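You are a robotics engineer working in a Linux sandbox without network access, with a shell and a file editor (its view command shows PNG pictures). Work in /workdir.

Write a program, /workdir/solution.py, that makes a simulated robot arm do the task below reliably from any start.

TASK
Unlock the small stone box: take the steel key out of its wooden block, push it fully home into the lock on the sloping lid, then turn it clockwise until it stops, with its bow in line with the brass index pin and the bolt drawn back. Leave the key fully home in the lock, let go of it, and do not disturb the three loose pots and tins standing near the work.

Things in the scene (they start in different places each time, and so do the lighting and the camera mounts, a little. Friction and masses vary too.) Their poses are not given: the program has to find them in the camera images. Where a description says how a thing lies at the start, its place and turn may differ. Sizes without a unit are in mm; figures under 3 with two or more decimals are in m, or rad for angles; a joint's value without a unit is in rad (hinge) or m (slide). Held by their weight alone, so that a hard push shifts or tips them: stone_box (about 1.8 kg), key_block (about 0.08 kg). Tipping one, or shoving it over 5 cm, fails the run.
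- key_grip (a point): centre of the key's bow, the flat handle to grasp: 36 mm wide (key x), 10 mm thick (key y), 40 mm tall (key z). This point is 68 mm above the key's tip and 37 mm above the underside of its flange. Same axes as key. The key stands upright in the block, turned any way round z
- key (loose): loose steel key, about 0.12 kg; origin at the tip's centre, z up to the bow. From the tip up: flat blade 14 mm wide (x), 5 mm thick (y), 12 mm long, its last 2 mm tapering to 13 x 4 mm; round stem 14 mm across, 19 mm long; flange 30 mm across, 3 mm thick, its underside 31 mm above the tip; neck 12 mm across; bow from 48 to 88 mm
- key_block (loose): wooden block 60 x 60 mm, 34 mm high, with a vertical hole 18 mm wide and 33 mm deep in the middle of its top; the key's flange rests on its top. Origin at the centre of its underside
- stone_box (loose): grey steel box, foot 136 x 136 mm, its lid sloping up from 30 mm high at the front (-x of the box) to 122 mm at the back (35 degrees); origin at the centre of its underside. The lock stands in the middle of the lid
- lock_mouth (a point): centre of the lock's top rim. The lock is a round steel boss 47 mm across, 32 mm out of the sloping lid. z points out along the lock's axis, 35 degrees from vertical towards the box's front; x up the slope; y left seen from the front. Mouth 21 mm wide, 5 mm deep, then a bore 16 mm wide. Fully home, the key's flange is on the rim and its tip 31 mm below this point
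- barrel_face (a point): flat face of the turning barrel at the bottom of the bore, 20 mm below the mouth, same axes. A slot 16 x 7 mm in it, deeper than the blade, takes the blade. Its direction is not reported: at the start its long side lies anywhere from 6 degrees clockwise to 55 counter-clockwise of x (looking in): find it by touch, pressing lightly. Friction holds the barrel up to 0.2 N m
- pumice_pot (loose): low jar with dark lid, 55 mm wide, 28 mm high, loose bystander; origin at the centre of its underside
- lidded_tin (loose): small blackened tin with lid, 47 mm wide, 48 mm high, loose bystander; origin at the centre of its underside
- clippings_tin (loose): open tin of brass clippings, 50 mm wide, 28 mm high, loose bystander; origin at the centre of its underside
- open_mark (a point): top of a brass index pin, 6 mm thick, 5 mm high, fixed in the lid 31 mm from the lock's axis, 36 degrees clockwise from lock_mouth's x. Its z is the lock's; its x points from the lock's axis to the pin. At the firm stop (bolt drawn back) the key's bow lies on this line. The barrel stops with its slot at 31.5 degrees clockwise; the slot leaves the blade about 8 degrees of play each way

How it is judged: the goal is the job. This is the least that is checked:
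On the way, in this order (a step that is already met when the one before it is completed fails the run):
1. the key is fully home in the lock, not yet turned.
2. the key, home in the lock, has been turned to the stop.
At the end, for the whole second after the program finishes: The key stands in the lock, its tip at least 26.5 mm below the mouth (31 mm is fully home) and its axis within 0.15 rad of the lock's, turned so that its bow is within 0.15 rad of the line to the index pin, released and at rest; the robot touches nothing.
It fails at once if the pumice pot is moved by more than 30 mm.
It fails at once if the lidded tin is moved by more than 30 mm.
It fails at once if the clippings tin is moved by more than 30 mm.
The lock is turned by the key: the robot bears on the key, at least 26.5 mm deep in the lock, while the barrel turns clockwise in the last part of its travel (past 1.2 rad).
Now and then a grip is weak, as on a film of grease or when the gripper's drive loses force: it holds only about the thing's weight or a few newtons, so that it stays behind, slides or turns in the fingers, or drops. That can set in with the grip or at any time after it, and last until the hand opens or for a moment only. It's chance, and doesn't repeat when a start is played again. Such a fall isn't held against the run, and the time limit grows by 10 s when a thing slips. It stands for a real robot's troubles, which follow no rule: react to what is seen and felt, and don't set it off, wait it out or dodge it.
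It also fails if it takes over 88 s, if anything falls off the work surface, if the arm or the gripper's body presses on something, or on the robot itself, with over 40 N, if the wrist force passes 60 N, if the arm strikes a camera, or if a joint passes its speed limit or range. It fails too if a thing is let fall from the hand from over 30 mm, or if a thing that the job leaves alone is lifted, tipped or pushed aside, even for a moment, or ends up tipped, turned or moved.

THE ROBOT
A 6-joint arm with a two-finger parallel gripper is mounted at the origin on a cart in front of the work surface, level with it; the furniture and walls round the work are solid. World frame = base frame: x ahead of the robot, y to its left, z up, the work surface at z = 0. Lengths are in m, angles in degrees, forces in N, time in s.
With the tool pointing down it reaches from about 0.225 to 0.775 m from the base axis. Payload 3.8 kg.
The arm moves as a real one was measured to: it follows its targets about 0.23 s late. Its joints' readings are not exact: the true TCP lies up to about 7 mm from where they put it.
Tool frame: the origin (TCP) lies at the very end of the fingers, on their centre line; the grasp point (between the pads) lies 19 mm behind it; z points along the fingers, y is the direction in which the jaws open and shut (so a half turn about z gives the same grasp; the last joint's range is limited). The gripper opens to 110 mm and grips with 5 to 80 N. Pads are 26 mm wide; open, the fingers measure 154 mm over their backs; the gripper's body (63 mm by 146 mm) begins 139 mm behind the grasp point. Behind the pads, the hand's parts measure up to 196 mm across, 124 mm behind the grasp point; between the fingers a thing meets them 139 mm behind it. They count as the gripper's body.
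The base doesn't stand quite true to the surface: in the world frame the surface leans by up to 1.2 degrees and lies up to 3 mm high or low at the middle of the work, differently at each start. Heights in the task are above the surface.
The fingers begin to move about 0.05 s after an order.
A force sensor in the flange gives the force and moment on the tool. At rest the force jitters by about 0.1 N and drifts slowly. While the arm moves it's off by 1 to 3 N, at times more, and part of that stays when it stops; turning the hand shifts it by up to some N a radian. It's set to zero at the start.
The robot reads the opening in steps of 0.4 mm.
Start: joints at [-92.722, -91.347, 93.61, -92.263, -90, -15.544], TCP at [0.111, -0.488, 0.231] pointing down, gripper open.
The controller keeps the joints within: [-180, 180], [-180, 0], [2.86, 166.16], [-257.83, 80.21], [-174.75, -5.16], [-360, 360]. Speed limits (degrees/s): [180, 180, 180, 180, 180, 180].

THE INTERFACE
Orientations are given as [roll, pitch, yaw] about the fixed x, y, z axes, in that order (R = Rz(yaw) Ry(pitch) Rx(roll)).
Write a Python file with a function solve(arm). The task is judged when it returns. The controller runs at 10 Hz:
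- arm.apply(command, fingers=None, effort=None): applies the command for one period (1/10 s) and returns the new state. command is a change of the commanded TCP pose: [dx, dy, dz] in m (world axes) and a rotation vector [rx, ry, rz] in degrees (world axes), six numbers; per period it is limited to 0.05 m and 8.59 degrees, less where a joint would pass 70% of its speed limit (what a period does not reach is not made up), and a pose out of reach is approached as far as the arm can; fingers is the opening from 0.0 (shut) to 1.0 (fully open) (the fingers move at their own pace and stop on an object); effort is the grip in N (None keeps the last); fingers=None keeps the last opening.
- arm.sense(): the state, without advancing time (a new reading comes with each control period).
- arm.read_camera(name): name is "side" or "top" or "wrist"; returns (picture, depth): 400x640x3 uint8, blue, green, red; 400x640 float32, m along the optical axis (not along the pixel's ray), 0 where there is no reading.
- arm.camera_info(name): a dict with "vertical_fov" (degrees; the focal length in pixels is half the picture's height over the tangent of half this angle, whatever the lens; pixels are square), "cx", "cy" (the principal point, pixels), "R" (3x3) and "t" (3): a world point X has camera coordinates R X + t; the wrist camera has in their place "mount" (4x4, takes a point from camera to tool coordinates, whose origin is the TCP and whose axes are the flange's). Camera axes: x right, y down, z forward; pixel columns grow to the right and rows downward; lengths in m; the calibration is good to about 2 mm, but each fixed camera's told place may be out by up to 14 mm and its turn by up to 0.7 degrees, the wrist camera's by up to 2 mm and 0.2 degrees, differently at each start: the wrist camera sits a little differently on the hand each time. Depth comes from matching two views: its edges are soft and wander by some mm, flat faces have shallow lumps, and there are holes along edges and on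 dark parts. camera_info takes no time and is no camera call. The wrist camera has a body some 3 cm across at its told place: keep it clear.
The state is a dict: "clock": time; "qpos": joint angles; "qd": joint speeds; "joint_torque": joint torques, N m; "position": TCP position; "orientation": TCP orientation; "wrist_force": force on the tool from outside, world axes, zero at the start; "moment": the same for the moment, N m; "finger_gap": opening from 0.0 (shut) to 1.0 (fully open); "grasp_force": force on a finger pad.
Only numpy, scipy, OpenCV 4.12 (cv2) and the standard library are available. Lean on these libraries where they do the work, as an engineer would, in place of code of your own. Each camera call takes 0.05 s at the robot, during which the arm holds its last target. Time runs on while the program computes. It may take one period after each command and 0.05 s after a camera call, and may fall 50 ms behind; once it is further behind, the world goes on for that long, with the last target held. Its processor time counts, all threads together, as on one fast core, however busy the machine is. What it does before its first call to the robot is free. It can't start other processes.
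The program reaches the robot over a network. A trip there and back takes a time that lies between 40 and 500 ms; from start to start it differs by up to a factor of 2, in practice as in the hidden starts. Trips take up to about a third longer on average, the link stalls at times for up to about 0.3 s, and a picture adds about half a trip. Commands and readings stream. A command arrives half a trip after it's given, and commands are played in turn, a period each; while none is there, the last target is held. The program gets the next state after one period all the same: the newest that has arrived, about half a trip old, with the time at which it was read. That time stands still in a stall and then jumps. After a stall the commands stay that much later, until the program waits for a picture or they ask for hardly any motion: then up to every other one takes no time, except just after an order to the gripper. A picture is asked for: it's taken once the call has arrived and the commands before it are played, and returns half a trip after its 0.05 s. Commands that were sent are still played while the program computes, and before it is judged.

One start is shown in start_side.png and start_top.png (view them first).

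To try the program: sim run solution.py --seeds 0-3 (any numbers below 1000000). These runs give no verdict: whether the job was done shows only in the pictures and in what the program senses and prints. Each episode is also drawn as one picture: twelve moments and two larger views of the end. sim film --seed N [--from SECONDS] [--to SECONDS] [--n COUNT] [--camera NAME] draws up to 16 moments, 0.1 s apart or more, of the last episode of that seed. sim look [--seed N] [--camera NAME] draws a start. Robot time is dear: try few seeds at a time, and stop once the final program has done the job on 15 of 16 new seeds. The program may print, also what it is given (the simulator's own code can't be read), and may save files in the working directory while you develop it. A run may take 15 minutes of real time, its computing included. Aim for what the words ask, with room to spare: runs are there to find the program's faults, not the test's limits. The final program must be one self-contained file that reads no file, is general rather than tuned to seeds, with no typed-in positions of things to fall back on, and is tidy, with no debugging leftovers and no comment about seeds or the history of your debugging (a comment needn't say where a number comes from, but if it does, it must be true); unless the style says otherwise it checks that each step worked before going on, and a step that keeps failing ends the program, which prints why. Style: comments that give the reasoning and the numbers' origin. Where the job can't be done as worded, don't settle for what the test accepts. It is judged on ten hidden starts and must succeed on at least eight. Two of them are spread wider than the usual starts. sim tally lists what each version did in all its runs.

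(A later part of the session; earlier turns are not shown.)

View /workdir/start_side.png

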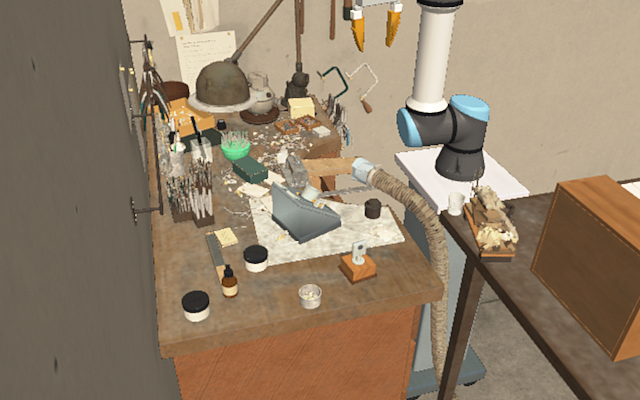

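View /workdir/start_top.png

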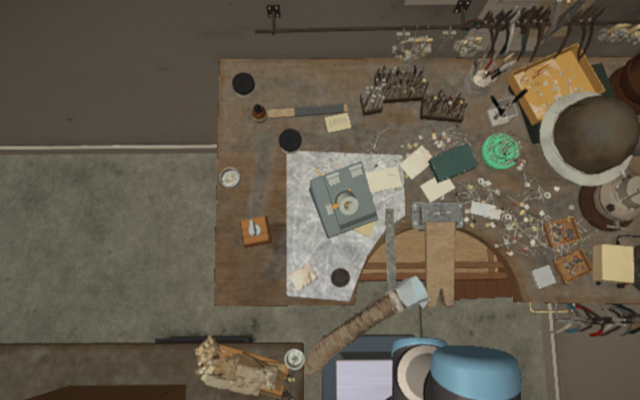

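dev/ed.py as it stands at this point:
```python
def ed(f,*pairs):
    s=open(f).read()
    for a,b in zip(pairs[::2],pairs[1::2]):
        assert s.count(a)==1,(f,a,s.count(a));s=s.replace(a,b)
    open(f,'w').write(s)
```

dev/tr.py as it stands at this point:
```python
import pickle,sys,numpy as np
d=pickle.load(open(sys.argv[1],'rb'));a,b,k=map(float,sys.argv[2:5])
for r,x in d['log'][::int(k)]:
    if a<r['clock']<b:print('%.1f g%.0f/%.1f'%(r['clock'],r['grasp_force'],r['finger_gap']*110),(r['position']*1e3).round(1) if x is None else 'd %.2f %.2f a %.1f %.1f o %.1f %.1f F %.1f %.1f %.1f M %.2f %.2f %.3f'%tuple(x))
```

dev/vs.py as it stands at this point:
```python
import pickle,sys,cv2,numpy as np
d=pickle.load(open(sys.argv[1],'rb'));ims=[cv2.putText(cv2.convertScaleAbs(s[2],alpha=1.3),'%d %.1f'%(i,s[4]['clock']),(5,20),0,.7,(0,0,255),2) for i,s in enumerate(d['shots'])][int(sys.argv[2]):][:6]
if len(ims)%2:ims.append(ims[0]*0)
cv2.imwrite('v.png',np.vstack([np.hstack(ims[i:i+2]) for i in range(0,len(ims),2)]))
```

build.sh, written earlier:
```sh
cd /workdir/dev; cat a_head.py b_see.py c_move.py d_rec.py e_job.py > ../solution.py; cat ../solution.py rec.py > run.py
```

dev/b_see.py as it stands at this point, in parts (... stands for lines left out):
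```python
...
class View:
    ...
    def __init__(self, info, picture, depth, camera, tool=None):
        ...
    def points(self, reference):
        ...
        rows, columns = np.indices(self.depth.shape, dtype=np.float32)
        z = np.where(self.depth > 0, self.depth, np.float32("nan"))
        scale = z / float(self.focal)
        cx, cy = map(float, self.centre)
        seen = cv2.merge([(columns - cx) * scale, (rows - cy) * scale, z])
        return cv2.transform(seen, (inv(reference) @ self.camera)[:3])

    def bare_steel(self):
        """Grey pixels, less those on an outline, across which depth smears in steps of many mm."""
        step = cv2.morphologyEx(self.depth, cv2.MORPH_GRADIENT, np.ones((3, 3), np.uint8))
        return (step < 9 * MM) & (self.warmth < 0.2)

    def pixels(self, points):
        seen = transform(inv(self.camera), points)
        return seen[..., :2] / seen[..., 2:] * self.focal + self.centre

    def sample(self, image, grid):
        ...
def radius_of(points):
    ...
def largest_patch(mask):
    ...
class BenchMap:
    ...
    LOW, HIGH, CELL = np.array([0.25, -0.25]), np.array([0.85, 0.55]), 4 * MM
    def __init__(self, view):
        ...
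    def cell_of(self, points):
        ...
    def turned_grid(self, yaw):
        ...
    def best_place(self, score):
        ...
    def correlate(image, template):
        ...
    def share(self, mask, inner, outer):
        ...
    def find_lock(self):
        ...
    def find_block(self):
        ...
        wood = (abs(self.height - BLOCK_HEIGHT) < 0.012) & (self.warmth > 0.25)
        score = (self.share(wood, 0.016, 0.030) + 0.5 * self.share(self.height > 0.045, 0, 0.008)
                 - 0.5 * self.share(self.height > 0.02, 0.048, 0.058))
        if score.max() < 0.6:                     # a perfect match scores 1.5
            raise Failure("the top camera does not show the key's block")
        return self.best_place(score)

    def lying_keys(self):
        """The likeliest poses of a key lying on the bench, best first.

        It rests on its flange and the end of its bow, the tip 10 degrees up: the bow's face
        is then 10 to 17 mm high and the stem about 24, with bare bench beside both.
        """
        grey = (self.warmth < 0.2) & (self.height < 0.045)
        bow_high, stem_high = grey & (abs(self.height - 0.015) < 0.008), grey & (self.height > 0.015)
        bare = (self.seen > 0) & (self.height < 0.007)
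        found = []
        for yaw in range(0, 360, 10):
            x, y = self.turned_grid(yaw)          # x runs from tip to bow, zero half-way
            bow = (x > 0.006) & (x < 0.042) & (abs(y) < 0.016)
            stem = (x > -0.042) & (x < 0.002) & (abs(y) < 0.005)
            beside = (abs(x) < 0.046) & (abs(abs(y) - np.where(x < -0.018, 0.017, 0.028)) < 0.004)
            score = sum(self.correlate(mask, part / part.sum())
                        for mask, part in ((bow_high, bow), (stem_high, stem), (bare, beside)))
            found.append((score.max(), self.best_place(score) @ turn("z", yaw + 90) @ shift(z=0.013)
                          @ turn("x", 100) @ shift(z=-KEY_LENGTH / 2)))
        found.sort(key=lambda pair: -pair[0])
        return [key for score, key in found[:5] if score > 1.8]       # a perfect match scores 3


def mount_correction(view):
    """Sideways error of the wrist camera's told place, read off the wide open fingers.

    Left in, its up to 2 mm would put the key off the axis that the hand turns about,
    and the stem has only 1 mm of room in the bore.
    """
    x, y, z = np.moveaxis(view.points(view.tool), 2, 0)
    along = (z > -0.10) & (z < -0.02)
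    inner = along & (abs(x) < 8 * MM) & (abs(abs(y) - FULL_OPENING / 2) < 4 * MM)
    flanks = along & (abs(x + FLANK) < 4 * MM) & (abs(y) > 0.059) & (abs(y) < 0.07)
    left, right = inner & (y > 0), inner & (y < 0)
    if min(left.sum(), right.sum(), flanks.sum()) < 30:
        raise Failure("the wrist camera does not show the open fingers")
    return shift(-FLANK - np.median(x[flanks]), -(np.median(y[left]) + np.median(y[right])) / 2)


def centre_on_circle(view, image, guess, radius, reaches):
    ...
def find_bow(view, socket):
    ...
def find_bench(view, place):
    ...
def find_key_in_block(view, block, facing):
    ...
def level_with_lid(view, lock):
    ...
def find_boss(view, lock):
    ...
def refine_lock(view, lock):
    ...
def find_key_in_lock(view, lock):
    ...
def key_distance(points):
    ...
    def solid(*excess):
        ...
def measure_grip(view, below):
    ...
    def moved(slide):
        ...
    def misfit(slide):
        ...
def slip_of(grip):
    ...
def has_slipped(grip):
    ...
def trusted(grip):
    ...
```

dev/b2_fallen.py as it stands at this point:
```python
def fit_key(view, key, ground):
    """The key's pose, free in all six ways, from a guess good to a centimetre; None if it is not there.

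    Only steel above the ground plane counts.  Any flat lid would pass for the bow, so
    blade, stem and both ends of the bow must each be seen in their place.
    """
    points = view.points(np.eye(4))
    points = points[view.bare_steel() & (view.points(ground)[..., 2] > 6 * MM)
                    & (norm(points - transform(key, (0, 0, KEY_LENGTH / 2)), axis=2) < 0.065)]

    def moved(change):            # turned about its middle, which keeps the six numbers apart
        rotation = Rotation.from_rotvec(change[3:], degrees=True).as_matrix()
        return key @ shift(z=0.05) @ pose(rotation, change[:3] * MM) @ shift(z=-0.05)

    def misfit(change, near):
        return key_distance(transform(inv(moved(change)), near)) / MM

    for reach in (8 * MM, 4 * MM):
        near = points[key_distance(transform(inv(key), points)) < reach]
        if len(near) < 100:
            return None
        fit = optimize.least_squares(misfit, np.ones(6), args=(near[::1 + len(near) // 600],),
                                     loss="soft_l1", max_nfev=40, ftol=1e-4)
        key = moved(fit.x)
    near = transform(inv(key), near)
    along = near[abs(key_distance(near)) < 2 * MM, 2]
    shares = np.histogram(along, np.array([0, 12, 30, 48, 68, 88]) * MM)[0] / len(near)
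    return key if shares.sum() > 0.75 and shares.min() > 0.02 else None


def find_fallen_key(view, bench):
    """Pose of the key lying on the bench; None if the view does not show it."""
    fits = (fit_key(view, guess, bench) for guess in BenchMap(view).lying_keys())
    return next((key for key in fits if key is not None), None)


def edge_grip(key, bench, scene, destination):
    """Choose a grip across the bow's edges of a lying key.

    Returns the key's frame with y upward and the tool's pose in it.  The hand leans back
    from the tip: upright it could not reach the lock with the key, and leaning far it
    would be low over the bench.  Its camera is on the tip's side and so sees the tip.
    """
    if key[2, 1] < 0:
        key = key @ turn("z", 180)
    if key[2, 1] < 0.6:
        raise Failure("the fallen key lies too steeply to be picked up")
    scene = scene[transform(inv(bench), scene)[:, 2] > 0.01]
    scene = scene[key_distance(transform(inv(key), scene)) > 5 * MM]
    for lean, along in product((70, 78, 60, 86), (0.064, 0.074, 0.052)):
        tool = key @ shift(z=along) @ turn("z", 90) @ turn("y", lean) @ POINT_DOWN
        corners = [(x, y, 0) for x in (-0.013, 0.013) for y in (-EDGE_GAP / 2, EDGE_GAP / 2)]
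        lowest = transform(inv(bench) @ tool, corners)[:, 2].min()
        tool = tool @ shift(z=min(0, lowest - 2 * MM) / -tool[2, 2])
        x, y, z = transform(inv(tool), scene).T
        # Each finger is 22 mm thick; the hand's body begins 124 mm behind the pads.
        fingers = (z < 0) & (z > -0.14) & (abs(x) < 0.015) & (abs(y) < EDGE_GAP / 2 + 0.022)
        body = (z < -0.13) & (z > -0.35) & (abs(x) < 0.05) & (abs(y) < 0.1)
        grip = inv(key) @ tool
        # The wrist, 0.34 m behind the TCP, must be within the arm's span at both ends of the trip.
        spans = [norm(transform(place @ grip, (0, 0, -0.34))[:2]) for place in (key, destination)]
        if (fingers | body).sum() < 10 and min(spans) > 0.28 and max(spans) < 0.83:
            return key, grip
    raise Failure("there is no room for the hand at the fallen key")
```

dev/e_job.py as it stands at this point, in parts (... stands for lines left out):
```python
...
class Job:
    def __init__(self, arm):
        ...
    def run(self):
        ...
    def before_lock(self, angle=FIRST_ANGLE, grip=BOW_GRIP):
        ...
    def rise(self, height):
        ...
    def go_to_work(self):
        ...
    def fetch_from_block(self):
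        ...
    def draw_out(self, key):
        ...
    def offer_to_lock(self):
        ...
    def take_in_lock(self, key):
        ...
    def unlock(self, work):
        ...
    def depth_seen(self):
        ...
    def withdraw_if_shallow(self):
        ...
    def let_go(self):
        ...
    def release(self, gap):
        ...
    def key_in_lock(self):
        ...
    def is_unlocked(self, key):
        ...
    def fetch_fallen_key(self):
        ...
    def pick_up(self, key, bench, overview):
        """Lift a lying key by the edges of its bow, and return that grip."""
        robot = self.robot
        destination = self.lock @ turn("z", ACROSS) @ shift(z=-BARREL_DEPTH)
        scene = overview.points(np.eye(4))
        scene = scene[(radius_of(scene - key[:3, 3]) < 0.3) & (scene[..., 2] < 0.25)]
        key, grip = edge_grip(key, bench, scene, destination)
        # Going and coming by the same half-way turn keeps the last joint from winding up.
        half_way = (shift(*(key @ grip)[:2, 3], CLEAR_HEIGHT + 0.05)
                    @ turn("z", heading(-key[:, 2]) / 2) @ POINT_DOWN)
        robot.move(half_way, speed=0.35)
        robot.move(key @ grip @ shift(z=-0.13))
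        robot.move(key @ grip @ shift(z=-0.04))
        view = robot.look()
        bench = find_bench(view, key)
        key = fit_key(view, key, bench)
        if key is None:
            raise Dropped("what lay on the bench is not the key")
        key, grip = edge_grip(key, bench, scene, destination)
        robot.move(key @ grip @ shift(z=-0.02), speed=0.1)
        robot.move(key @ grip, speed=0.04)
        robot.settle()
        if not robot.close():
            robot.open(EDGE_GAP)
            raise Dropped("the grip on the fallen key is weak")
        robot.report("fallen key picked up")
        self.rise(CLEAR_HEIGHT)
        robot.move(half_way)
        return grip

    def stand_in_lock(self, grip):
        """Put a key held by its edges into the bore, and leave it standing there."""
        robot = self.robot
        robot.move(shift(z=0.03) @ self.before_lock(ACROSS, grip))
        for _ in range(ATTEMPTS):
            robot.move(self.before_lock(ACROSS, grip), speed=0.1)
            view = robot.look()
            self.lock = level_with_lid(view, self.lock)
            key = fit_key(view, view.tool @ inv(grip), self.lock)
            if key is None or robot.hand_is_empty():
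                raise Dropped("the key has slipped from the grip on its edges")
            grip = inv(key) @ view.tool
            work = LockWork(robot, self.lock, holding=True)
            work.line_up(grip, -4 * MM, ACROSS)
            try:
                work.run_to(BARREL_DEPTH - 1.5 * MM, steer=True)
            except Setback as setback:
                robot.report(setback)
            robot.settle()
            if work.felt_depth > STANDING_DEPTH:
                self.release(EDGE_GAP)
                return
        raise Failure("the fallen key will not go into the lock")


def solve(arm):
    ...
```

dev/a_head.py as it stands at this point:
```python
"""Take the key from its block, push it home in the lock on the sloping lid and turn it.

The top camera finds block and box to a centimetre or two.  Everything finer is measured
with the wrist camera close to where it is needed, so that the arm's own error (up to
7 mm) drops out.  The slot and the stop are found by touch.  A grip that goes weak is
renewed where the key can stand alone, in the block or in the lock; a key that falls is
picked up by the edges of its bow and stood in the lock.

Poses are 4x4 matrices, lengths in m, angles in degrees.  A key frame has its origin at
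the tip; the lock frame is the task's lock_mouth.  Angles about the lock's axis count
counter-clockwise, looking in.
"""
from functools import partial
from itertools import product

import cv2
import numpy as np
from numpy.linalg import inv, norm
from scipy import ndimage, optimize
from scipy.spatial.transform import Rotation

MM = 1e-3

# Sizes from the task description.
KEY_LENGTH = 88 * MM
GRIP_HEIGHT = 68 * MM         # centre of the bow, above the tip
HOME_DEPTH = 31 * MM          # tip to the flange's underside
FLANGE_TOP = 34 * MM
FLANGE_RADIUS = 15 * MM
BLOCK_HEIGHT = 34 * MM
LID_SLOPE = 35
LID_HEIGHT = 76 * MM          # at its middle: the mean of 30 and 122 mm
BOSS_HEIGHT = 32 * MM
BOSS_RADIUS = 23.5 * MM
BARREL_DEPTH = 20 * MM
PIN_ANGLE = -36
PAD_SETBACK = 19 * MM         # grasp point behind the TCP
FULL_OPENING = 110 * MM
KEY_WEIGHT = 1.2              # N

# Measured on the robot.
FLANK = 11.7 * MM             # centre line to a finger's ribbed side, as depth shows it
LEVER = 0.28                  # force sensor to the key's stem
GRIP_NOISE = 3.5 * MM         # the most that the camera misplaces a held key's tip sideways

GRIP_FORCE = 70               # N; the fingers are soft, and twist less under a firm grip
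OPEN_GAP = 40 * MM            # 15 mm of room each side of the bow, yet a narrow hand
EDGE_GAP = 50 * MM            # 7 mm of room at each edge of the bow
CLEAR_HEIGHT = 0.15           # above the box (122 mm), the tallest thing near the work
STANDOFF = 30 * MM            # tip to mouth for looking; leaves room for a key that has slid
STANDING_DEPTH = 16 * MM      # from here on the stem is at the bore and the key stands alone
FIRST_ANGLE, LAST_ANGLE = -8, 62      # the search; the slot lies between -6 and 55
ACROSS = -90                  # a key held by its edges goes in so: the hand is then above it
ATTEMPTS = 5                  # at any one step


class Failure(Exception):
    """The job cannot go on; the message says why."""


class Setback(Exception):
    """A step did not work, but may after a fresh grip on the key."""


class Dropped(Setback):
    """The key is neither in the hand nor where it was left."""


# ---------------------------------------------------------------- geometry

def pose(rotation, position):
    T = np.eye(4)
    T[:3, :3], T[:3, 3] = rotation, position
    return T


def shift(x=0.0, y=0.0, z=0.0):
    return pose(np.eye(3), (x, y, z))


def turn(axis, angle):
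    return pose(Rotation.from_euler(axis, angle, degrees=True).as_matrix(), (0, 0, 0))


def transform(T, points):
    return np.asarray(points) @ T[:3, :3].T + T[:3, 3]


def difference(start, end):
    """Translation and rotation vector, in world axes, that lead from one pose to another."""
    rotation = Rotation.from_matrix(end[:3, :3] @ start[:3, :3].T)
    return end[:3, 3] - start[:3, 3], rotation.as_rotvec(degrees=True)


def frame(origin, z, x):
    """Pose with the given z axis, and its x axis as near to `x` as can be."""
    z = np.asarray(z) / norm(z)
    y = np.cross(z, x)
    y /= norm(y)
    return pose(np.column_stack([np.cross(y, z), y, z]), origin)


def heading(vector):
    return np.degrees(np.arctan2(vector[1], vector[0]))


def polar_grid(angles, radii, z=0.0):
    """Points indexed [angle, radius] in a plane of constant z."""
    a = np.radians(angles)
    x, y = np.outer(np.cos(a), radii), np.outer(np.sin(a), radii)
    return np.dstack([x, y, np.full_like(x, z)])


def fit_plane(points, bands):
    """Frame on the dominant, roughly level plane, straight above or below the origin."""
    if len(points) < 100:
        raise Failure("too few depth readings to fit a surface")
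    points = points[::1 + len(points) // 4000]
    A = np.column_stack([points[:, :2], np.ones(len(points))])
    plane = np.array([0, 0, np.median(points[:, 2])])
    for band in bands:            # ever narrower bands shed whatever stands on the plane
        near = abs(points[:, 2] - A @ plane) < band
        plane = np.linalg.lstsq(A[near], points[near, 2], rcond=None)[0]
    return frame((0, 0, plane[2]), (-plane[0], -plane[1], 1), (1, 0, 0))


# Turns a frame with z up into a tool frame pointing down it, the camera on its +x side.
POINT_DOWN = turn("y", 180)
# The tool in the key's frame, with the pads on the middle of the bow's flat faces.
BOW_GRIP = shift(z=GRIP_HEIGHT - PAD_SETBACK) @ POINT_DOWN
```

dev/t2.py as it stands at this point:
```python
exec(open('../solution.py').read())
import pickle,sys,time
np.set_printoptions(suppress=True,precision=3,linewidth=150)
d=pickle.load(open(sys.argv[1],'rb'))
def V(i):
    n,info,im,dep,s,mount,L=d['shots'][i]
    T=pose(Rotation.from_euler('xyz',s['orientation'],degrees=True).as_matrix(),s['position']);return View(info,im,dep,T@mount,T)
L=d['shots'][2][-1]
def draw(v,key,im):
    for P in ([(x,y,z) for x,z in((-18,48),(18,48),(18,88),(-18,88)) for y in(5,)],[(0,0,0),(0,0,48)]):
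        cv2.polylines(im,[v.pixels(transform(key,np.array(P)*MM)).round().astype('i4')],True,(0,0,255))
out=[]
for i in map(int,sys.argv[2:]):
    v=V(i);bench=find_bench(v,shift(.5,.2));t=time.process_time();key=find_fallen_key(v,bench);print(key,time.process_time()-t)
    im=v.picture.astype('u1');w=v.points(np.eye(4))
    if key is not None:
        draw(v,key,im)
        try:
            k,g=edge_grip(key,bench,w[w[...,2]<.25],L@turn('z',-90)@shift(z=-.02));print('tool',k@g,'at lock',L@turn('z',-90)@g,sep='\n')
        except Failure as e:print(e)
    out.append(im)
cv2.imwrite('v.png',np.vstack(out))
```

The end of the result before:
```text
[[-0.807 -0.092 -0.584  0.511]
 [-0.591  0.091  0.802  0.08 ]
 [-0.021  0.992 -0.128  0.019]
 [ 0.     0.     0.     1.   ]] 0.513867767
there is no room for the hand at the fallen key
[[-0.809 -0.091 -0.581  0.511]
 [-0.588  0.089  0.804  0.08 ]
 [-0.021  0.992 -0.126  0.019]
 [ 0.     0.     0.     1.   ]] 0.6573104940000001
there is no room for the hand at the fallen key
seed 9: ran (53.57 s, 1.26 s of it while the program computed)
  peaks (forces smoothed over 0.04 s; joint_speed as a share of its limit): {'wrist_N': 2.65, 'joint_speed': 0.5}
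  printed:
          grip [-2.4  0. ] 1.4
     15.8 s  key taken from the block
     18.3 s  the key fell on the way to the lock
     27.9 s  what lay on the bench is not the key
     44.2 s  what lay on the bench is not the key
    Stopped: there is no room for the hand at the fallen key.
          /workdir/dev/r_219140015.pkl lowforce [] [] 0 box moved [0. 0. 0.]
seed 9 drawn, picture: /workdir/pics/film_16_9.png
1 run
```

```bash
cd /workdir/dev; OMP_NUM_THREADS=1 python3 t2.py r_219140015.pkl 5 6 7
```

View /workdir/dev/v.png

```text
[[-0.296  0.251  0.922  0.479]
 [ 0.918 -0.191  0.347  0.258]
 [ 0.264  0.949 -0.174  0.029]
 [ 0.     0.     0.     1.   ]] 0.44503330799999996
tool
[[ 0.78   0.296 -0.551  0.537]
 [ 0.391 -0.918  0.061  0.28 ]
 [-0.488 -0.264 -0.832  0.018]
 [ 0.     0.     0.     1.   ]]
at lock
[[-0.775 -0.301 -0.555  0.574]
 [-0.243  0.954 -0.178  0.031]
 [ 0.583 -0.003 -0.812  0.151]
 [ 0.     0.     0.     1.   ]]
[[-0.163  0.263  0.951  0.478]
 [ 0.976 -0.094  0.194  0.261]
 [ 0.141  0.96  -0.241  0.033]
 [ 0.     0.     0.     1.   ]] 0.4008149590000001
there is no room for the hand at the fallen key
None 0.6824534369999997
```

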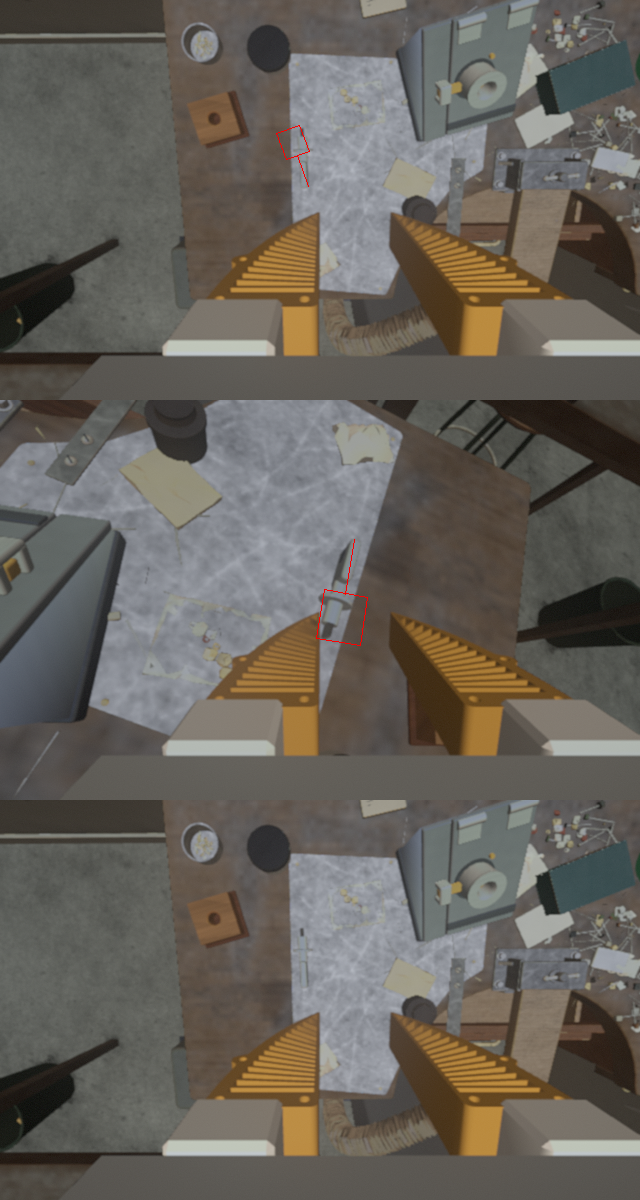

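```bash
cd /workdir/dev; python3 - <<'E'
from ed import ed
s=open('b_see.py').read()
a=s.index('    def lying_keys');b=s.index('def mount_correction')
s=s[:a]+'''    def lying_keys(self, on_edge):
        """The two likeliest poses of a key lying on the bench.

        Flat, it rests on its flange and the end of its bow, the tip 10 degrees up and the
        bow's face 10 to 17 mm high.  On its bow's edge it lies level and is 36 mm high.
        Either way the stem is about 24 mm high, with bare bench beside it.
        """
        half_width, low, high = (0.005, 0.022, 0.045) if on_edge else (0.016, 0.007, 0.023)
        rest = (shift(z=0.018) @ turn("x", 90) @ turn("z", 90) if on_edge
                else shift(z=0.013) @ turn("x", 100)) @ shift(z=-KEY_LENGTH / 2)
        grey = (self.warmth < 0.2) & (self.height < 0.045)
        bow_high = grey & (self.height > low) & (self.height < high)
        stem_high = grey & (self.height > 0.015)
        bare = self.height < 0.007
        found = []
        for yaw in range(0, 360, 10):
            x, y = self.turned_grid(yaw)          # x runs from tip to bow, zero half-way
            bow = (x > 0.006) & (x < 0.042) & (abs(y) < half_width)
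            stem = (x > -0.042) & (x < 0.002) & (abs(y) < 0.005)
            outline = np.where(x < -0.018, 0.007, np.where(x < 0, 0.015, half_width))
            beside = (abs(x) < 0.046) & (abs(abs(y) - outline - 0.011) < 0.004)
            score = sum(self.correlate(mask, part / part.sum())
                        for mask, part in ((bow_high, bow), (stem_high, stem), (bare, beside)))
            found.append((score.max(), self.best_place(score) @ turn("z", yaw + 90) @ rest))
        found.sort(key=lambda pair: -pair[0])
        return [key for score, key in found[:2] if score > 2]         # a perfect match scores 3


'''+s[b:]
open('b_see.py','w').write(s)
ed('b2_fallen.py','''    fits = (fit_key(view, guess, bench) for guess in BenchMap(view).lying_keys())
    return next((key for key in fits if key is not None), None)
''','''    def support(key):
        points = view.points(key)
        return np.sum(abs(key_distance(points[radius_of(points) < 0.025])) < 1.5 * MM)

    heights = BenchMap(view)
    guesses = heights.lying_keys(on_edge=False) + heights.lying_keys(on_edge=True)
    fits = [fit_key(view, shift(z=bench[2, 3]) @ guess, bench) for guess in guesses]
    return max((key for key in fits if key is not None), key=support, default=None)
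''','''def edge_grip(key, bench, scene, destination):
    """Choose a grip across the bow's edges of a lying key.

    Returns the key's frame with y upward and the tool's pose in it.  The hand leans back
''','''def overhand_angle(grip):
    """The turn in the lock that puts a hand with a slanting grip above the key, within reach."""
    return -heading(-grip[:, 2])


def slanting_grip(key, bench, scene, lock):
    """The tool's pose, in the frame of a lying key, for picking it up.

    The pads take the bow's edges or its faces, whichever stand upright.  The hand leans back
''','''    if key[2, 1] < 0:
        key = key @ turn("z", 180)
    if key[2, 1] < 0.6:
        raise Failure("the fallen key lies too steeply to be picked up")
''','''    upward = 90 * round(heading(key[2]) / 90)
    destination = lock @ turn("z", -upward) @ shift(z=-BARREL_DEPTH)
''','turn("z", 90) @ turn("y", lean)','turn("z", upward) @ turn("y", lean)','min(0, lowest','min(4 * MM, lowest','return key, grip','return grip',
'''    scene = scene[key_distance(transform(inv(key), scene)) > 5 * MM]''','''    # The key itself, with the smear of depth round it, is no obstacle.
    scene = scene[key_distance(transform(inv(key), scene)) > 9 * MM]''')
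s=open('e_job.py').read().replace('key, grip = edge_grip(key, bench, scene, destination)','grip = slanting_grip(key, bench, scene, self.lock)').replace('''        destination = self.lock @ turn("z", ACROSS) @ shift(z=-BARREL_DEPTH)
''','').replace('ACROSS','angle')
open('e_job.py','w').write(s)
ed('e_job.py','''held by its edges into the bore, and leave it standing there."""
        robot = self.robot''','''held at a slant into the bore, and leave it standing there."""
        robot, angle = self.robot, overhand_angle(grip)''','by the edges of its bow, and','by its bow, and','from the grip on its edges','from the slanting grip')
ed('a_head.py','ACROSS = -90                  # a key held by its edges goes in so: the hand is then above it\n','','picked up by the edges of its bow and stood in the lock.','picked up at a slant, stood in the lock and gripped afresh there.')
ed('t2.py',"k,g=edge_grip(key,bench,w[w[...,2]<.25],L@turn('z',-90)@shift(z=-.02));print('tool',k@g,'at lock',L@turn('z',-90)@g","g=slanting_grip(key,bench,w[w[...,2]<.25],L);print('tool',key@g,'at lock',L@turn('z',overhand_angle(g))@g",".read())",".read().replace('        if (fingers | body)','        print(lean,along,fingers.sum(),body.sum(),np.round(spans,2))\\n        if (fingers | body)'))")
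E
sh build.sh; export OMP_NUM_THREADS=1; python3 t2.py r_218529659.pkl 6; python3 t2.py r_219140015.pkl 5 7
```

```text
[[-0.749 -0.137 -0.649  0.516]
 [-0.663  0.115  0.74   0.085]
 [-0.026  0.984 -0.177  0.012]
 [ 0.     0.     0.     1.   ]] 0.8523993219999999
70 0.064 279 15 [0.44 0.78]
70 0.074 510 17 [0.44 0.77]
70 0.052 0 16 [0.44 0.79]
78 0.064 114 14 [0.44 0.82]
78 0.074 356 17 [0.44 0.81]
78 0.052 0 16 [0.45 0.82]
60 0.064 518 17 [0.44 0.73]
60 0.074 659 18 [0.44 0.72]
60 0.052 217 17 [0.44 0.73]
86 0.064 4 17 [0.45 0.85]
86 0.074 219 19 [0.45 0.84]
86 0.052 0 19 [0.46 0.85]
there is no room for the hand at the fallen key
[[ 0.028 -0.021 -0.999  0.561]
 [ 0.046  0.999 -0.02   0.269]
 [ 0.999 -0.045  0.029  0.012]
 [ 0.     0.     0.     1.   ]] 0.657291001
70 0.064 2 27 [0.48 0.78]
70 0.074 2 24 [0.47 0.77]
70 0.052 1 30 [0.49 0.78]
78 0.064 0 30 [0.52 0.81]
78 0.074 2 35 [0.51 0.81]
78 0.052 0 25 [0.53 0.82]
60 0.064 4 19 [0.44 0.73]
60 0.074 5 16 [0.43 0.72]
60 0.052 2 20 [0.45 0.73]
86 0.064 0 23 [0.56 0.84]
86 0.074 0 24 [0.55 0.84]
86 0.052 0 22 [0.57 0.85]
there is no room for the hand at the fallen key
[[ 0.01  -0.07  -0.997  0.562]
 [ 0.226  0.972 -0.066  0.27 ]
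 [ 0.974 -0.224  0.026  0.012]
 [ 0.     0.     0.     1.   ]] 0.608434937
70 0.064 1 33 [0.51 0.78]
70 0.074 3 28 [0.5  0.77]
70 0.052 0 29 [0.52 0.78]
78 0.064 0 24 [0.55 0.81]
78 0.074 0 28 [0.54 0.81]
78 0.052 0 17 [0.56 0.82]
60 0.064 3 29 [0.46 0.73]
60 0.074 2 27 [0.45 0.72]
60 0.052 3 30 [0.47 0.73]
86 0.064 0 11 [0.59 0.84]
86 0.074 0 16 [0.58 0.84]
86 0.052 0 11 [0.6  0.85]
there is no room for the hand at the fallen key
```

```bash
cd /workdir/dev; python3 - <<'E'
from ed import ed
ed('b_see.py','''    def bare_steel(self):
        """Grey pixels, less those on an outline, across which depth smears in steps of many mm."""
        step = cv2.morphologyEx(self.depth, cv2.MORPH_GRADIENT, np.ones((3, 3), np.uint8))
        return (step < 9 * MM) & (self.warmth < 0.2)
''','''    def solid(self):
        """All pixels but those on an outline, across which depth smears in steps of many mm."""
        step = cv2.morphologyEx(self.depth, cv2.MORPH_GRADIENT, np.ones((3, 3), np.uint8))
        return step < 0.04 * self.depth

    def bare_steel(self):
        return self.solid() & (self.warmth < 0.2)
''')
ed('b2_fallen.py','''        points = view.points(key)
        return np.sum(abs(key_distance(points[radius_of(points) < 0.025])) < 1.5 * MM)

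''','''        points = view.points(key)
        return np.sum(abs(key_distance(points[raised & (radius_of(points) < 0.025)])) < 1.5 * MM)

    raised = view.points(bench)[..., 2] > 7 * MM
''')
ed('e_job.py','scene[(radius_of(scene - key[:3, 3]) < 0.3) & (scene[..., 2] < 0.25)]','scene[overview.solid() & (radius_of(scene - key[:3, 3]) < 0.3) & (scene[..., 2] < 0.2)]')
ed('t2.py','w[w[...,2]<.25]','w[(w[...,2]<.2)&v.solid()]','print(key,time','print(key is not None and inv(bench)@key,time')
E
sh build.sh; export OMP_NUM_THREADS=1; python3 t2.py r_218529659.pkl 6 8; python3 t2.py r_219140015.pkl 5 6 7
```

```text
[[-0.779 -0.11  -0.617  0.014]
 [-0.626  0.124  0.769 -0.115]
 [-0.008  0.986 -0.166  0.018]
 [ 0.     0.     0.     1.   ]] 0.856837918
70 0.064 260 0 [0.45 0.78]
70 0.074 450 0 [0.45 0.77]
70 0.052 2 0 [0.45 0.79]
tool
[[-0.535  0.779  0.326  0.482]
 [ 0.685  0.626 -0.372  0.125]
 [-0.494  0.024 -0.869  0.002]
 [ 0.     0.     0.     1.   ]]
at lock
[[-0.818 -0.157 -0.553  0.577]
 [-0.134  0.988 -0.083  0.088]
 [ 0.559  0.007 -0.829  0.139]
 [ 0.     0.     0.     1.   ]]
[[-0.75  -0.135 -0.647  0.016]
 [-0.661  0.115  0.742 -0.114]
 [-0.026  0.984 -0.176  0.019]
 [ 0.     0.     0.     1.   ]] 0.9001753040000002
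70 0.064 11 0 [0.43 0.78]
70 0.074 215 0 [0.43 0.78]
70 0.052 0 0 [0.44 0.79]
tool
[[-0.556  0.75   0.359  0.483]
 [ 0.662  0.66  -0.354  0.124]
 [-0.502  0.041 -0.864  0.003]
 [ 0.     0.     0.     1.   ]]
at lock
[[-0.818 -0.157 -0.553  0.577]
 [-0.134  0.988 -0.083  0.088]
 [ 0.559  0.007 -0.829  0.139]
 [ 0.     0.     0.     1.   ]]
[[ 0.001 -0.046 -0.999  0.062]
 [ 0.075  0.996 -0.046  0.069]
 [ 0.997 -0.074  0.005  0.017]
 [ 0.     0.     0.     1.   ]] 0.793027096
70 0.064 0 0 [0.48 0.78]
tool
[[-0.945 -0.047  0.323  0.5  ]
 [-0.071  0.996 -0.061  0.266]
 [-0.319 -0.081 -0.944  0.009]
 [ 0.     0.     0.     1.   ]]
at lock
[[-0.775 -0.301 -0.555  0.571]
 [-0.243  0.954 -0.178  0.03 ]
 [ 0.583 -0.003 -0.812  0.148]
 [ 0.     0.     0.     1.   ]]
[[-0.011 -0.055 -0.998  0.063]
 [ 0.078  0.995 -0.056  0.068]
 [ 0.997 -0.079 -0.007  0.018]
 [ 0.     0.     0.     1.   ]] 0.850892145
70 0.064 0 0 [0.48 0.78]
tool
[[-0.943 -0.057  0.327  0.501]
 [-0.081  0.995 -0.059  0.264]
 [-0.322 -0.082 -0.943  0.012]
 [ 0.     0.     0.     1.   ]]
at lock
[[-0.775 -0.301 -0.555  0.571]
 [-0.243  0.954 -0.178  0.03 ]
 [ 0.583 -0.003 -0.812  0.148]
 [ 0.     0.     0.     1.   ]]
[[ 0.006 -0.049 -0.999  0.062]
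 [ 0.148  0.988 -0.048  0.069]
 [ 0.989 -0.147  0.014  0.016]
 [ 0.     0.     0.     1.   ]] 0.801373978
70 0.064 0 0 [0.5  0.78]
tool
[[-0.947 -0.052  0.318  0.499]
 [-0.097  0.987 -0.128  0.265]
 [-0.307 -0.152 -0.939  0.009]
 [ 0.     0.     0.     1.   ]]
at lock
[[-0.775 -0.301 -0.555  0.571]
 [-0.243  0.954 -0.178  0.03 ]
 [ 0.583 -0.003 -0.812  0.148]
 [ 0.     0.     0.     1.   ]]
```

```bash
cd /workdir/dev; cat run.py f_drop.py > drop.py; cd ..; sim run dev/drop.py --seeds 9;  sim run dev/drop.py --seeds 6
```

```text
seed 9: ran (73.68 s, 0.67 s of it while the program computed)
  peaks (forces smoothed over 0.04 s; joint_speed as a share of its limit): {'wrist_N': 7.4, 'joint_speed': 0.5}
  printed:
          grip [-0.8 -0.2] 0.1
     15.7 s  key taken from the block
     18.2 s  the key fell on the way to the lock
     27.5 s  fallen key picked up
     57.6 s  slot found near 48 degrees
          grip [-0.5 -0.6] -3.9
     60.7 s  key home, 30.6 mm deep
     67.3 s  stop felt with the hand at -57 degrees: 0.35 N m, against 0.24 while turning
     72.2 s  key let go 29.5 mm deep, leaning 4.9 degrees, its bow +4.0 degrees from the pin
    The box is unlocked.
          /workdir/dev/r_219459246.pkl lowforce [] [] 0 box moved [ 1.2  2.  -1.7]
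seed 9 drawn, picture: /workdir/pics/film_17_9.png
1 run
seed 6: stopped at 88.00 s: out of time (88.0 s, 0.92 s of it while the program computed)
  peaks (forces smoothed over 0.04 s; joint_speed as a share of its limit): {'wrist_N': 23.62, 'joint_speed': 0.55}
  printed:
          grip [-0.4 -0.2] -0.4
     15.2 s  key taken from the block
          grip None None
     18.9 s  the key fell near the lock
     31.2 s  fallen key picked up
     63.5 s  slot found near 3 degrees
     68.3 s  the key jams 25 mm into the lock
          grip [1.3 0.8] -1.6
          /workdir/dev/r_219626969.pkl lowforce [53.2] [53.2] 1 box moved [ 7.6  0.7 -3.4]
seed 6 drawn, picture: /workdir/pics/film_18_6.png
1 run
```

```bash
cd /workdir/dev; python3 tr.py r_219626969.pkl 29 88 5; python3 vs.py r_219626969.pkl 7
```

View /workdir/dev/v.png

```text
29.4 g0/50.0 [420.2 172.3  39.9]
29.9 g0/50.0 [415.2 170.1  23.5]
30.4 g0/50.0 [410.  168.6  11.2]
30.8 g0/50.0 [409.6 168.5  10.1]
31.4 g70/31.9 [409.6 168.5  10.1]
31.8 g70/31.9 [409.4 168.4  15.1]
32.4 g70/31.9 [410.6 168.6 116.1]
32.9 g70/31.9 [409.6 168.5 150.5]
33.4 g70/31.9 [408.7 168.7 163.6]
33.9 g70/31.9 [407.7 169.  179.7]
34.4 g70/31.9 [406.6 169.2 194.9]
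34.8 g70/31.9 [406.6 169.1 199.6]
35.4 g70/31.9 [418.4 163.4 199.1]
35.9 g70/31.9 [440.2 152.7 198. ]
36.3 g70/31.9 [459.7 143.2 196.8]
36.9 g70/31.9 [472.4 137.  195.7]
37.3 g70/31.9 [473.4 136.5 178.8]
37.9 g70/31.9 [473.4 136.5 165.8]
39.0 g70/31.9 d -4.00 -25.73 a -90.0 -90.1 o 0.0 0.0 F 0.0 -0.0 0.0 M -0.00 0.00 0.002
39.5 g70/31.9 d -4.00 -25.43 a -90.0 -90.1 o 0.0 0.0 F -0.0 -0.0 0.3 M 0.00 0.01 0.005
40.0 g70/31.9 d -0.50 -8.96 a -90.0 -90.0 o 0.0 0.0 F -0.3 0.4 0.4 M 0.03 -0.01 -0.006
40.5 g70/31.9 d 3.00 -1.79 a -90.0 -90.0 o 0.0 0.0 F -0.6 0.5 0.8 M 0.03 0.04 0.015
41.0 g70/31.9 d 6.50 1.80 a -90.0 -90.0 o 0.0 0.0 F -0.6 0.3 0.2 M 0.01 0.03 0.021
41.5 g70/31.9 d 10.00 5.27 a -90.0 -90.0 o 0.0 0.0 F -0.3 -0.4 0.3 M -0.00 0.03 0.018
42.0 g70/31.9 d 13.50 8.69 a -90.0 -90.0 o -0.1 -0.0 F 0.8 -1.6 0.7 M -0.19 0.03 0.549
42.5 g70/31.9 d 17.00 12.24 a -90.0 -90.0 o -0.1 -0.0 F 0.8 -2.1 1.0 M -0.28 0.03 0.802
43.0 g70/31.9 d 18.53 15.68 a -90.0 -90.0 o -0.1 -0.1 F 1.6 -2.8 0.7 M -0.30 0.01 0.827
43.5 g70/31.9 d 18.53 18.44 a -90.0 -90.0 o -0.1 -0.1 F 2.1 -2.1 1.0 M -0.24 -0.03 0.714
44.0 g0/40.7 d 18.53 18.65 a -90.0 -90.0 o -0.1 -0.1 F 2.3 -2.0 0.9 M -0.24 -0.03 0.681
44.5 g0/50.0 d 18.53 18.54 a -90.0 -90.0 o -0.1 -0.1 F 0.6 -0.2 1.1 M -0.01 0.31 0.013
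45.0 g0/50.0 d 18.53 16.48 a -90.0 -90.0 o -0.1 -0.1 F -0.5 0.1 0.6 M 0.01 0.32 0.016
45.5 g0/50.0 d 18.53 8.26 a -90.0 -90.0 o -0.1 -0.1 F 0.2 -0.1 1.2 M -0.00 0.32 0.021
46.0 g0/50.0 d 18.53 2.87 a -90.0 -90.9 o -0.1 -0.1 F 0.7 0.5 0.6 M -0.03 0.41 0.019
46.5 g0/50.0 d 18.53 -18.68 a -90.0 -94.3 o -0.1 -0.1 F 0.1 0.1 -0.7 M -0.11 1.40 0.044
47.0 g0/50.0 d 18.53 -51.66 a -90.0 -98.1 o -0.1 -0.1 F -0.5 0.5 -1.9 M -0.10 2.81 0.027
47.5 g0/50.0 d 18.53 -69.04 a -90.0 -99.6 o -0.1 -0.1 F -0.7 0.5 -2.9 M -0.07 3.50 -0.021
48.7 g0/50.0 d 18.53 -71.09 a -90.0 -99.7 o -0.1 -0.1 F 0.6 0.4 -2.8 M -0.08 3.48 -0.051
49.2 g0/50.0 d 18.53 -71.09 a -90.0 -99.9 o -0.1 -0.1 F 0.2 0.4 -2.7 M -0.07 3.47 -0.045
49.7 g0/50.0 d 18.53 -71.09 a -90.0 -109.6 o -0.1 -0.1 F 1.0 0.6 -3.0 M -0.09 3.51 -0.018
50.2 g0/50.0 d 18.53 -69.47 a -90.0 -135.8 o -0.1 -0.1 F 2.3 2.0 -3.0 M -0.16 3.64 0.008
50.7 g0/50.0 d 18.53 -65.25 a -90.0 -164.3 o -0.1 -0.1 F 4.0 2.0 -2.3 M -0.15 3.82 -0.007
51.2 g0/50.0 d 18.53 -60.92 a -90.0 -175.5 o -0.1 -0.1 F 4.2 1.5 -2.1 M -0.11 3.90 -0.041
51.6 g0/50.0 d 18.53 -32.24 a -90.0 -175.9 o -0.1 -0.1 F 3.9 1.5 -1.7 M -0.12 3.86 -0.049
52.1 g0/50.0 d 18.53 -17.23 a -90.0 -176.0 o -0.1 -0.1 F 4.4 1.7 -1.7 M -0.12 3.86 -0.040
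52.7 g0/50.0 [496.1 136.6 115.6]
53.2 g3/10.8 d 0.00 20.10 a 0.0 -84.5 o 0.0 0.0 F 0.8 0.2 1.0 M -0.00 -0.19 -0.001
53.7 g71/7.7 d 18.99 19.59 a -84.5 -84.5 o 0.0 0.0 F 5.0 0.3 2.2 M 0.11 -1.83 0.049
54.2 g71/7.7 d 17.80 22.91 a -8.0 -84.5 o 0.0 0.0 F 2.2 0.7 13.2 M -0.04 -2.05 0.024
54.7 g71/7.7 d 17.80 18.44 a -8.0 -83.8 o 0.0 0.0 F 1.4 -0.4 -1.3 M -0.11 -1.25 -0.016
55.2 g71/7.7 d 17.80 18.15 a -8.0 -71.2 o 0.0 0.0 F 1.8 -1.0 -0.3 M -0.49 -1.44 -0.030
55.7 g71/7.7 d 17.80 18.09 a -8.0 -44.4 o 0.0 0.0 F 0.9 -1.2 -0.5 M -0.53 -1.76 -0.008
56.2 g71/7.7 d 17.80 18.03 a -8.0 -18.6 o 0.0 0.0 F 0.4 -0.1 -0.4 M -0.21 -1.98 0.024
56.7 g71/7.7 d 17.80 18.06 a -8.0 -8.3 o 0.0 0.0 F -0.5 -1.1 -0.2 M -0.33 -1.86 0.056
57.2 g71/7.7 d 17.80 18.06 a -8.0 -8.0 o 0.0 0.0 F -0.7 -1.3 -0.6 M -0.34 -1.85 0.047
57.7 g71/7.7 d 17.80 18.06 a -8.0 -8.0 o 0.0 0.0 F -0.9 -1.3 -0.6 M -0.35 -1.84 0.051
58.2 g71/7.7 d 18.95 18.06 a -8.0 -8.0 o 0.0 0.0 F -0.8 -1.3 -0.7 M -0.34 -1.84 0.044
58.7 g71/7.7 d 19.17 18.92 a -8.0 -8.0 o 0.0 0.0 F -1.0 -1.5 0.1 M -0.51 -1.76 0.046
59.2 g71/7.7 d 19.39 19.31 a -8.0 -8.0 o 0.0 0.0 F -1.4 -1.6 0.1 M -0.51 -1.75 0.058
59.7 g71/7.7 d 19.62 19.56 a -8.0 -8.0 o 0.0 0.0 F -1.1 -1.7 0.1 M -0.52 -1.75 0.053
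60.2 g71/7.7 d 19.84 19.81 a -8.0 -8.0 o 0.0 0.0 F -0.6 -1.6 -0.0 M -0.53 -1.76 0.046
60.7 g71/7.7 d 20.07 20.02 a -8.0 -8.0 o 0.0 0.0 F -0.7 -1.6 -0.1 M -0.53 -1.76 0.043
61.2 g71/7.7 d 20.29 20.25 a -8.0 -8.0 o 0.0 0.0 F -0.7 -1.4 -0.2 M -0.53 -1.76 0.048
61.6 g71/7.7 d 20.52 20.44 a -8.0 -8.0 o 0.0 0.0 F -0.6 -1.6 -0.0 M -0.53 -1.76 0.050
62.2 g71/7.7 d 20.74 20.66 a -8.0 -8.0 o 0.0 0.0 F -1.1 -1.4 0.2 M -0.52 -1.76 0.052
62.7 g71/7.7 d 20.97 20.91 a -8.0 -8.0 o 0.0 0.0 F -1.0 -1.4 0.0 M -0.52 -1.75 0.058
63.2 g71/7.7 d 21.19 21.13 a -5.2 -8.0 o 0.0 0.0 F -0.7 -1.6 -0.1 M -0.53 -1.76 0.043
63.7 g71/7.7 d 22.73 21.34 a 3.0 -7.9 o 0.0 0.0 F -0.9 -1.9 -0.0 M -0.53 -1.77 0.036
64.2 g71/7.7 d 26.23 21.76 a 3.0 1.3 o 0.0 0.0 F -1.5 -2.2 0.4 M -0.45 -1.75 0.062
64.7 g71/7.7 d 26.76 24.21 a 3.0 3.0 o 0.0 0.0 F -0.8 -1.3 16.9 M -0.03 -2.14 0.056
65.2 g70/7.7 d 26.53 25.66 a 3.0 3.0 o 0.0 0.0 F 2.0 -0.7 23.1 M 0.04 -3.26 0.065
65.7 g70/7.7 d 26.31 25.60 a 3.0 3.0 o 0.0 0.0 F 2.8 -0.7 20.3 M 0.09 -3.50 0.059
66.2 g70/7.7 d 26.08 25.49 a 3.0 3.0 o 0.0 0.0 F 3.4 -1.1 16.9 M 0.06 -3.75 0.059
66.7 g70/7.7 d 25.86 25.34 a 3.0 3.0 o 0.0 0.0 F 3.8 -1.1 14.0 M 0.04 -3.96 0.066
67.2 g70/7.7 d 25.66 25.20 a 3.0 3.0 o 0.0 0.0 F 4.8 -1.1 10.6 M 0.02 -4.13 0.064
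67.7 g70/7.7 d 25.54 25.08 a 3.0 3.0 o 0.0 0.0 F 5.7 -0.9 7.7 M -0.00 -4.36 0.049
68.2 g70/7.7 d 25.47 24.97 a 3.0 3.0 o 0.0 0.0 F 6.1 -0.6 6.3 M -0.01 -4.44 0.055
68.7 g70/7.7 d 25.46 24.92 a 3.0 3.0 o 0.0 0.0 F 5.9 -0.7 5.7 M -0.00 -4.39 0.059
69.2 g70/7.7 d 25.46 24.89 a 3.0 3.0 o 0.0 0.0 F 5.7 -0.4 5.9 M 0.01 -4.35 0.067
69.7 g70/7.7 d 25.46 24.89 a 3.0 3.0 o 0.0 0.0 F 5.8 -0.5 5.9 M 0.01 -4.36 0.059
70.2 g70/7.7 d 25.46 24.89 a 3.0 3.0 o 0.0 0.0 F 5.8 -0.3 5.9 M 0.01 -4.37 0.063
71.3 g70/7.7 d 25.46 24.88 a 3.0 3.0 o 0.0 0.0 F 5.5 -0.5 6.1 M -0.01 -4.30 0.063
71.8 g70/7.7 d 25.46 24.89 a 3.0 3.0 o 0.0 0.0 F 5.4 -0.6 6.3 M 0.00 -4.30 0.060
72.2 g70/7.7 d 25.46 24.89 a 3.0 3.0 o 0.0 0.0 F 5.6 -0.6 6.3 M 0.00 -4.30 0.060
72.7 g70/7.7 d 25.46 24.89 a 3.0 3.0 o 0.0 0.0 F 5.6 -0.5 6.2 M -0.00 -4.30 0.050
73.3 g70/7.7 d 25.46 24.89 a 3.0 3.0 o 0.0 0.0 F 5.6 -0.5 6.4 M -0.00 -4.31 0.059
73.8 g0/40.0 d 25.46 25.95 a 3.0 3.0 o 0.0 0.0 F -3.9 -0.7 0.8 M 0.01 -0.57 0.050
74.3 g0/40.0 d 25.46 21.82 a 3.0 3.0 o 0.0 0.0 F -4.3 -0.8 0.8 M 0.02 -0.57 0.054
74.8 g0/40.0 d 25.46 -19.29 a 3.0 3.0 o 0.0 0.0 F -3.9 -1.0 0.5 M -0.00 -0.56 0.061
75.2 g0/40.0 d 25.46 -28.76 a 3.0 3.0 o 0.0 0.0 F -4.3 -1.1 0.2 M -0.02 -0.54 0.046
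75.8 g0/40.0 d 25.46 -29.05 a 3.0 3.0 o 0.0 0.0 F -4.5 -1.4 0.0 M -0.03 -0.54 0.058
76.3 g0/40.0 d 25.46 -29.05 a 3.0 3.0 o 0.0 0.0 F -4.7 -1.3 0.0 M -0.03 -0.53 0.057
77.3 g0/40.0 d 25.46 -29.04 a 3.0 3.0 o 0.0 0.0 F -4.5 -1.2 -0.1 M -0.03 -0.53 0.063
77.8 g0/40.0 d 25.46 -21.74 a 3.0 4.0 o 0.0 0.0 F -4.8 -0.6 0.4 M 0.07 -0.29 0.001
78.3 g0/40.0 d 25.46 10.75 a 3.0 4.1 o 0.0 0.0 F -4.5 -1.2 0.7 M 0.08 -0.30 -0.008
78.8 g0/40.0 d 25.46 22.13 a 3.0 4.1 o 0.0 0.0 F -4.1 -1.2 -0.0 M 0.06 -0.27 -0.020
79.2 g0/40.0 d 25.46 22.33 a 3.0 4.1 o 0.0 0.0 F -3.9 -1.2 0.9 M 0.07 -0.29 -0.011
79.8 g0/40.0 d 25.46 22.33 a 3.0 4.1 o 0.0 0.0 F -4.1 -1.2 0.9 M 0.07 -0.29 -0.014
80.3 g0/40.0 d 0.00 18.40 a 0.0 3.2 o 0.0 0.0 F 0.7 0.0 1.0 M -0.00 -0.19 0.000
80.8 g71/7.7 d 0.00 18.42 a 0.0 3.2 o 0.0 0.0 F 0.7 0.1 1.1 M -0.00 -0.19 0.001
81.3 g71/7.7 d 16.82 18.39 a 3.2 3.2 o 0.0 0.0 F 0.8 -2.1 1.5 M -0.71 -0.25 -0.118
81.7 g71/7.7 d 16.82 18.22 a -8.0 3.2 o 0.0 0.0 F -1.7 -1.2 1.8 M -0.36 0.25 0.015
82.3 g71/7.7 d 16.82 17.42 a -8.0 -4.9 o 0.0 0.0 F -0.9 0.8 -0.7 M -0.05 -0.23 0.057
82.8 g71/7.7 d 16.82 17.41 a -8.0 -7.9 o 0.0 0.0 F -0.3 1.1 -0.7 M -0.05 -0.20 0.045
83.3 g71/7.7 d 16.82 17.41 a -8.0 -8.0 o 0.0 0.0 F -0.2 1.0 -0.8 M -0.04 -0.21 0.044
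83.8 g71/7.7 d 17.52 17.41 a -8.0 -8.0 o 0.0 0.0 F -0.1 0.9 -0.9 M -0.04 -0.21 0.040
84.2 g71/7.7 d 19.04 17.45 a -8.0 -8.0 o 0.0 0.0 F 0.0 0.9 -0.8 M -0.05 -0.20 0.038
84.8 g71/7.7 d 19.22 19.30 a -8.0 -8.0 o 0.0 0.0 F -0.1 0.7 3.8 M -0.07 0.01 0.032
85.3 g71/7.7 d 19.19 19.54 a -5.8 -8.0 o 0.0 0.0 F -0.6 0.8 5.4 M -0.06 -0.01 0.033
85.8 g71/7.7 d 19.14 19.56 a -0.3 -7.5 o 0.0 0.0 F -0.6 0.5 5.7 M -0.04 -0.04 0.031
86.3 g71/7.7 d 19.10 19.52 a 5.2 -2.5 o 0.0 0.0 F -0.7 1.1 5.4 M 0.18 -0.19 0.050
86.7 g71/7.7 d 19.07 19.48 a 10.7 2.8 o 0.0 0.0 F -0.7 1.0 4.9 M 0.18 -0.24 0.060
87.3 g71/7.7 d 19.06 19.47 a 16.2 8.7 o 0.0 0.0 F -1.0 0.1 4.2 M 0.06 -0.22 0.061
87.8 g71/7.7 d 19.07 19.46 a 21.7 14.1 o 0.0 0.0 F 0.0 -0.8 3.6 M -0.11 -0.30 0.055
```

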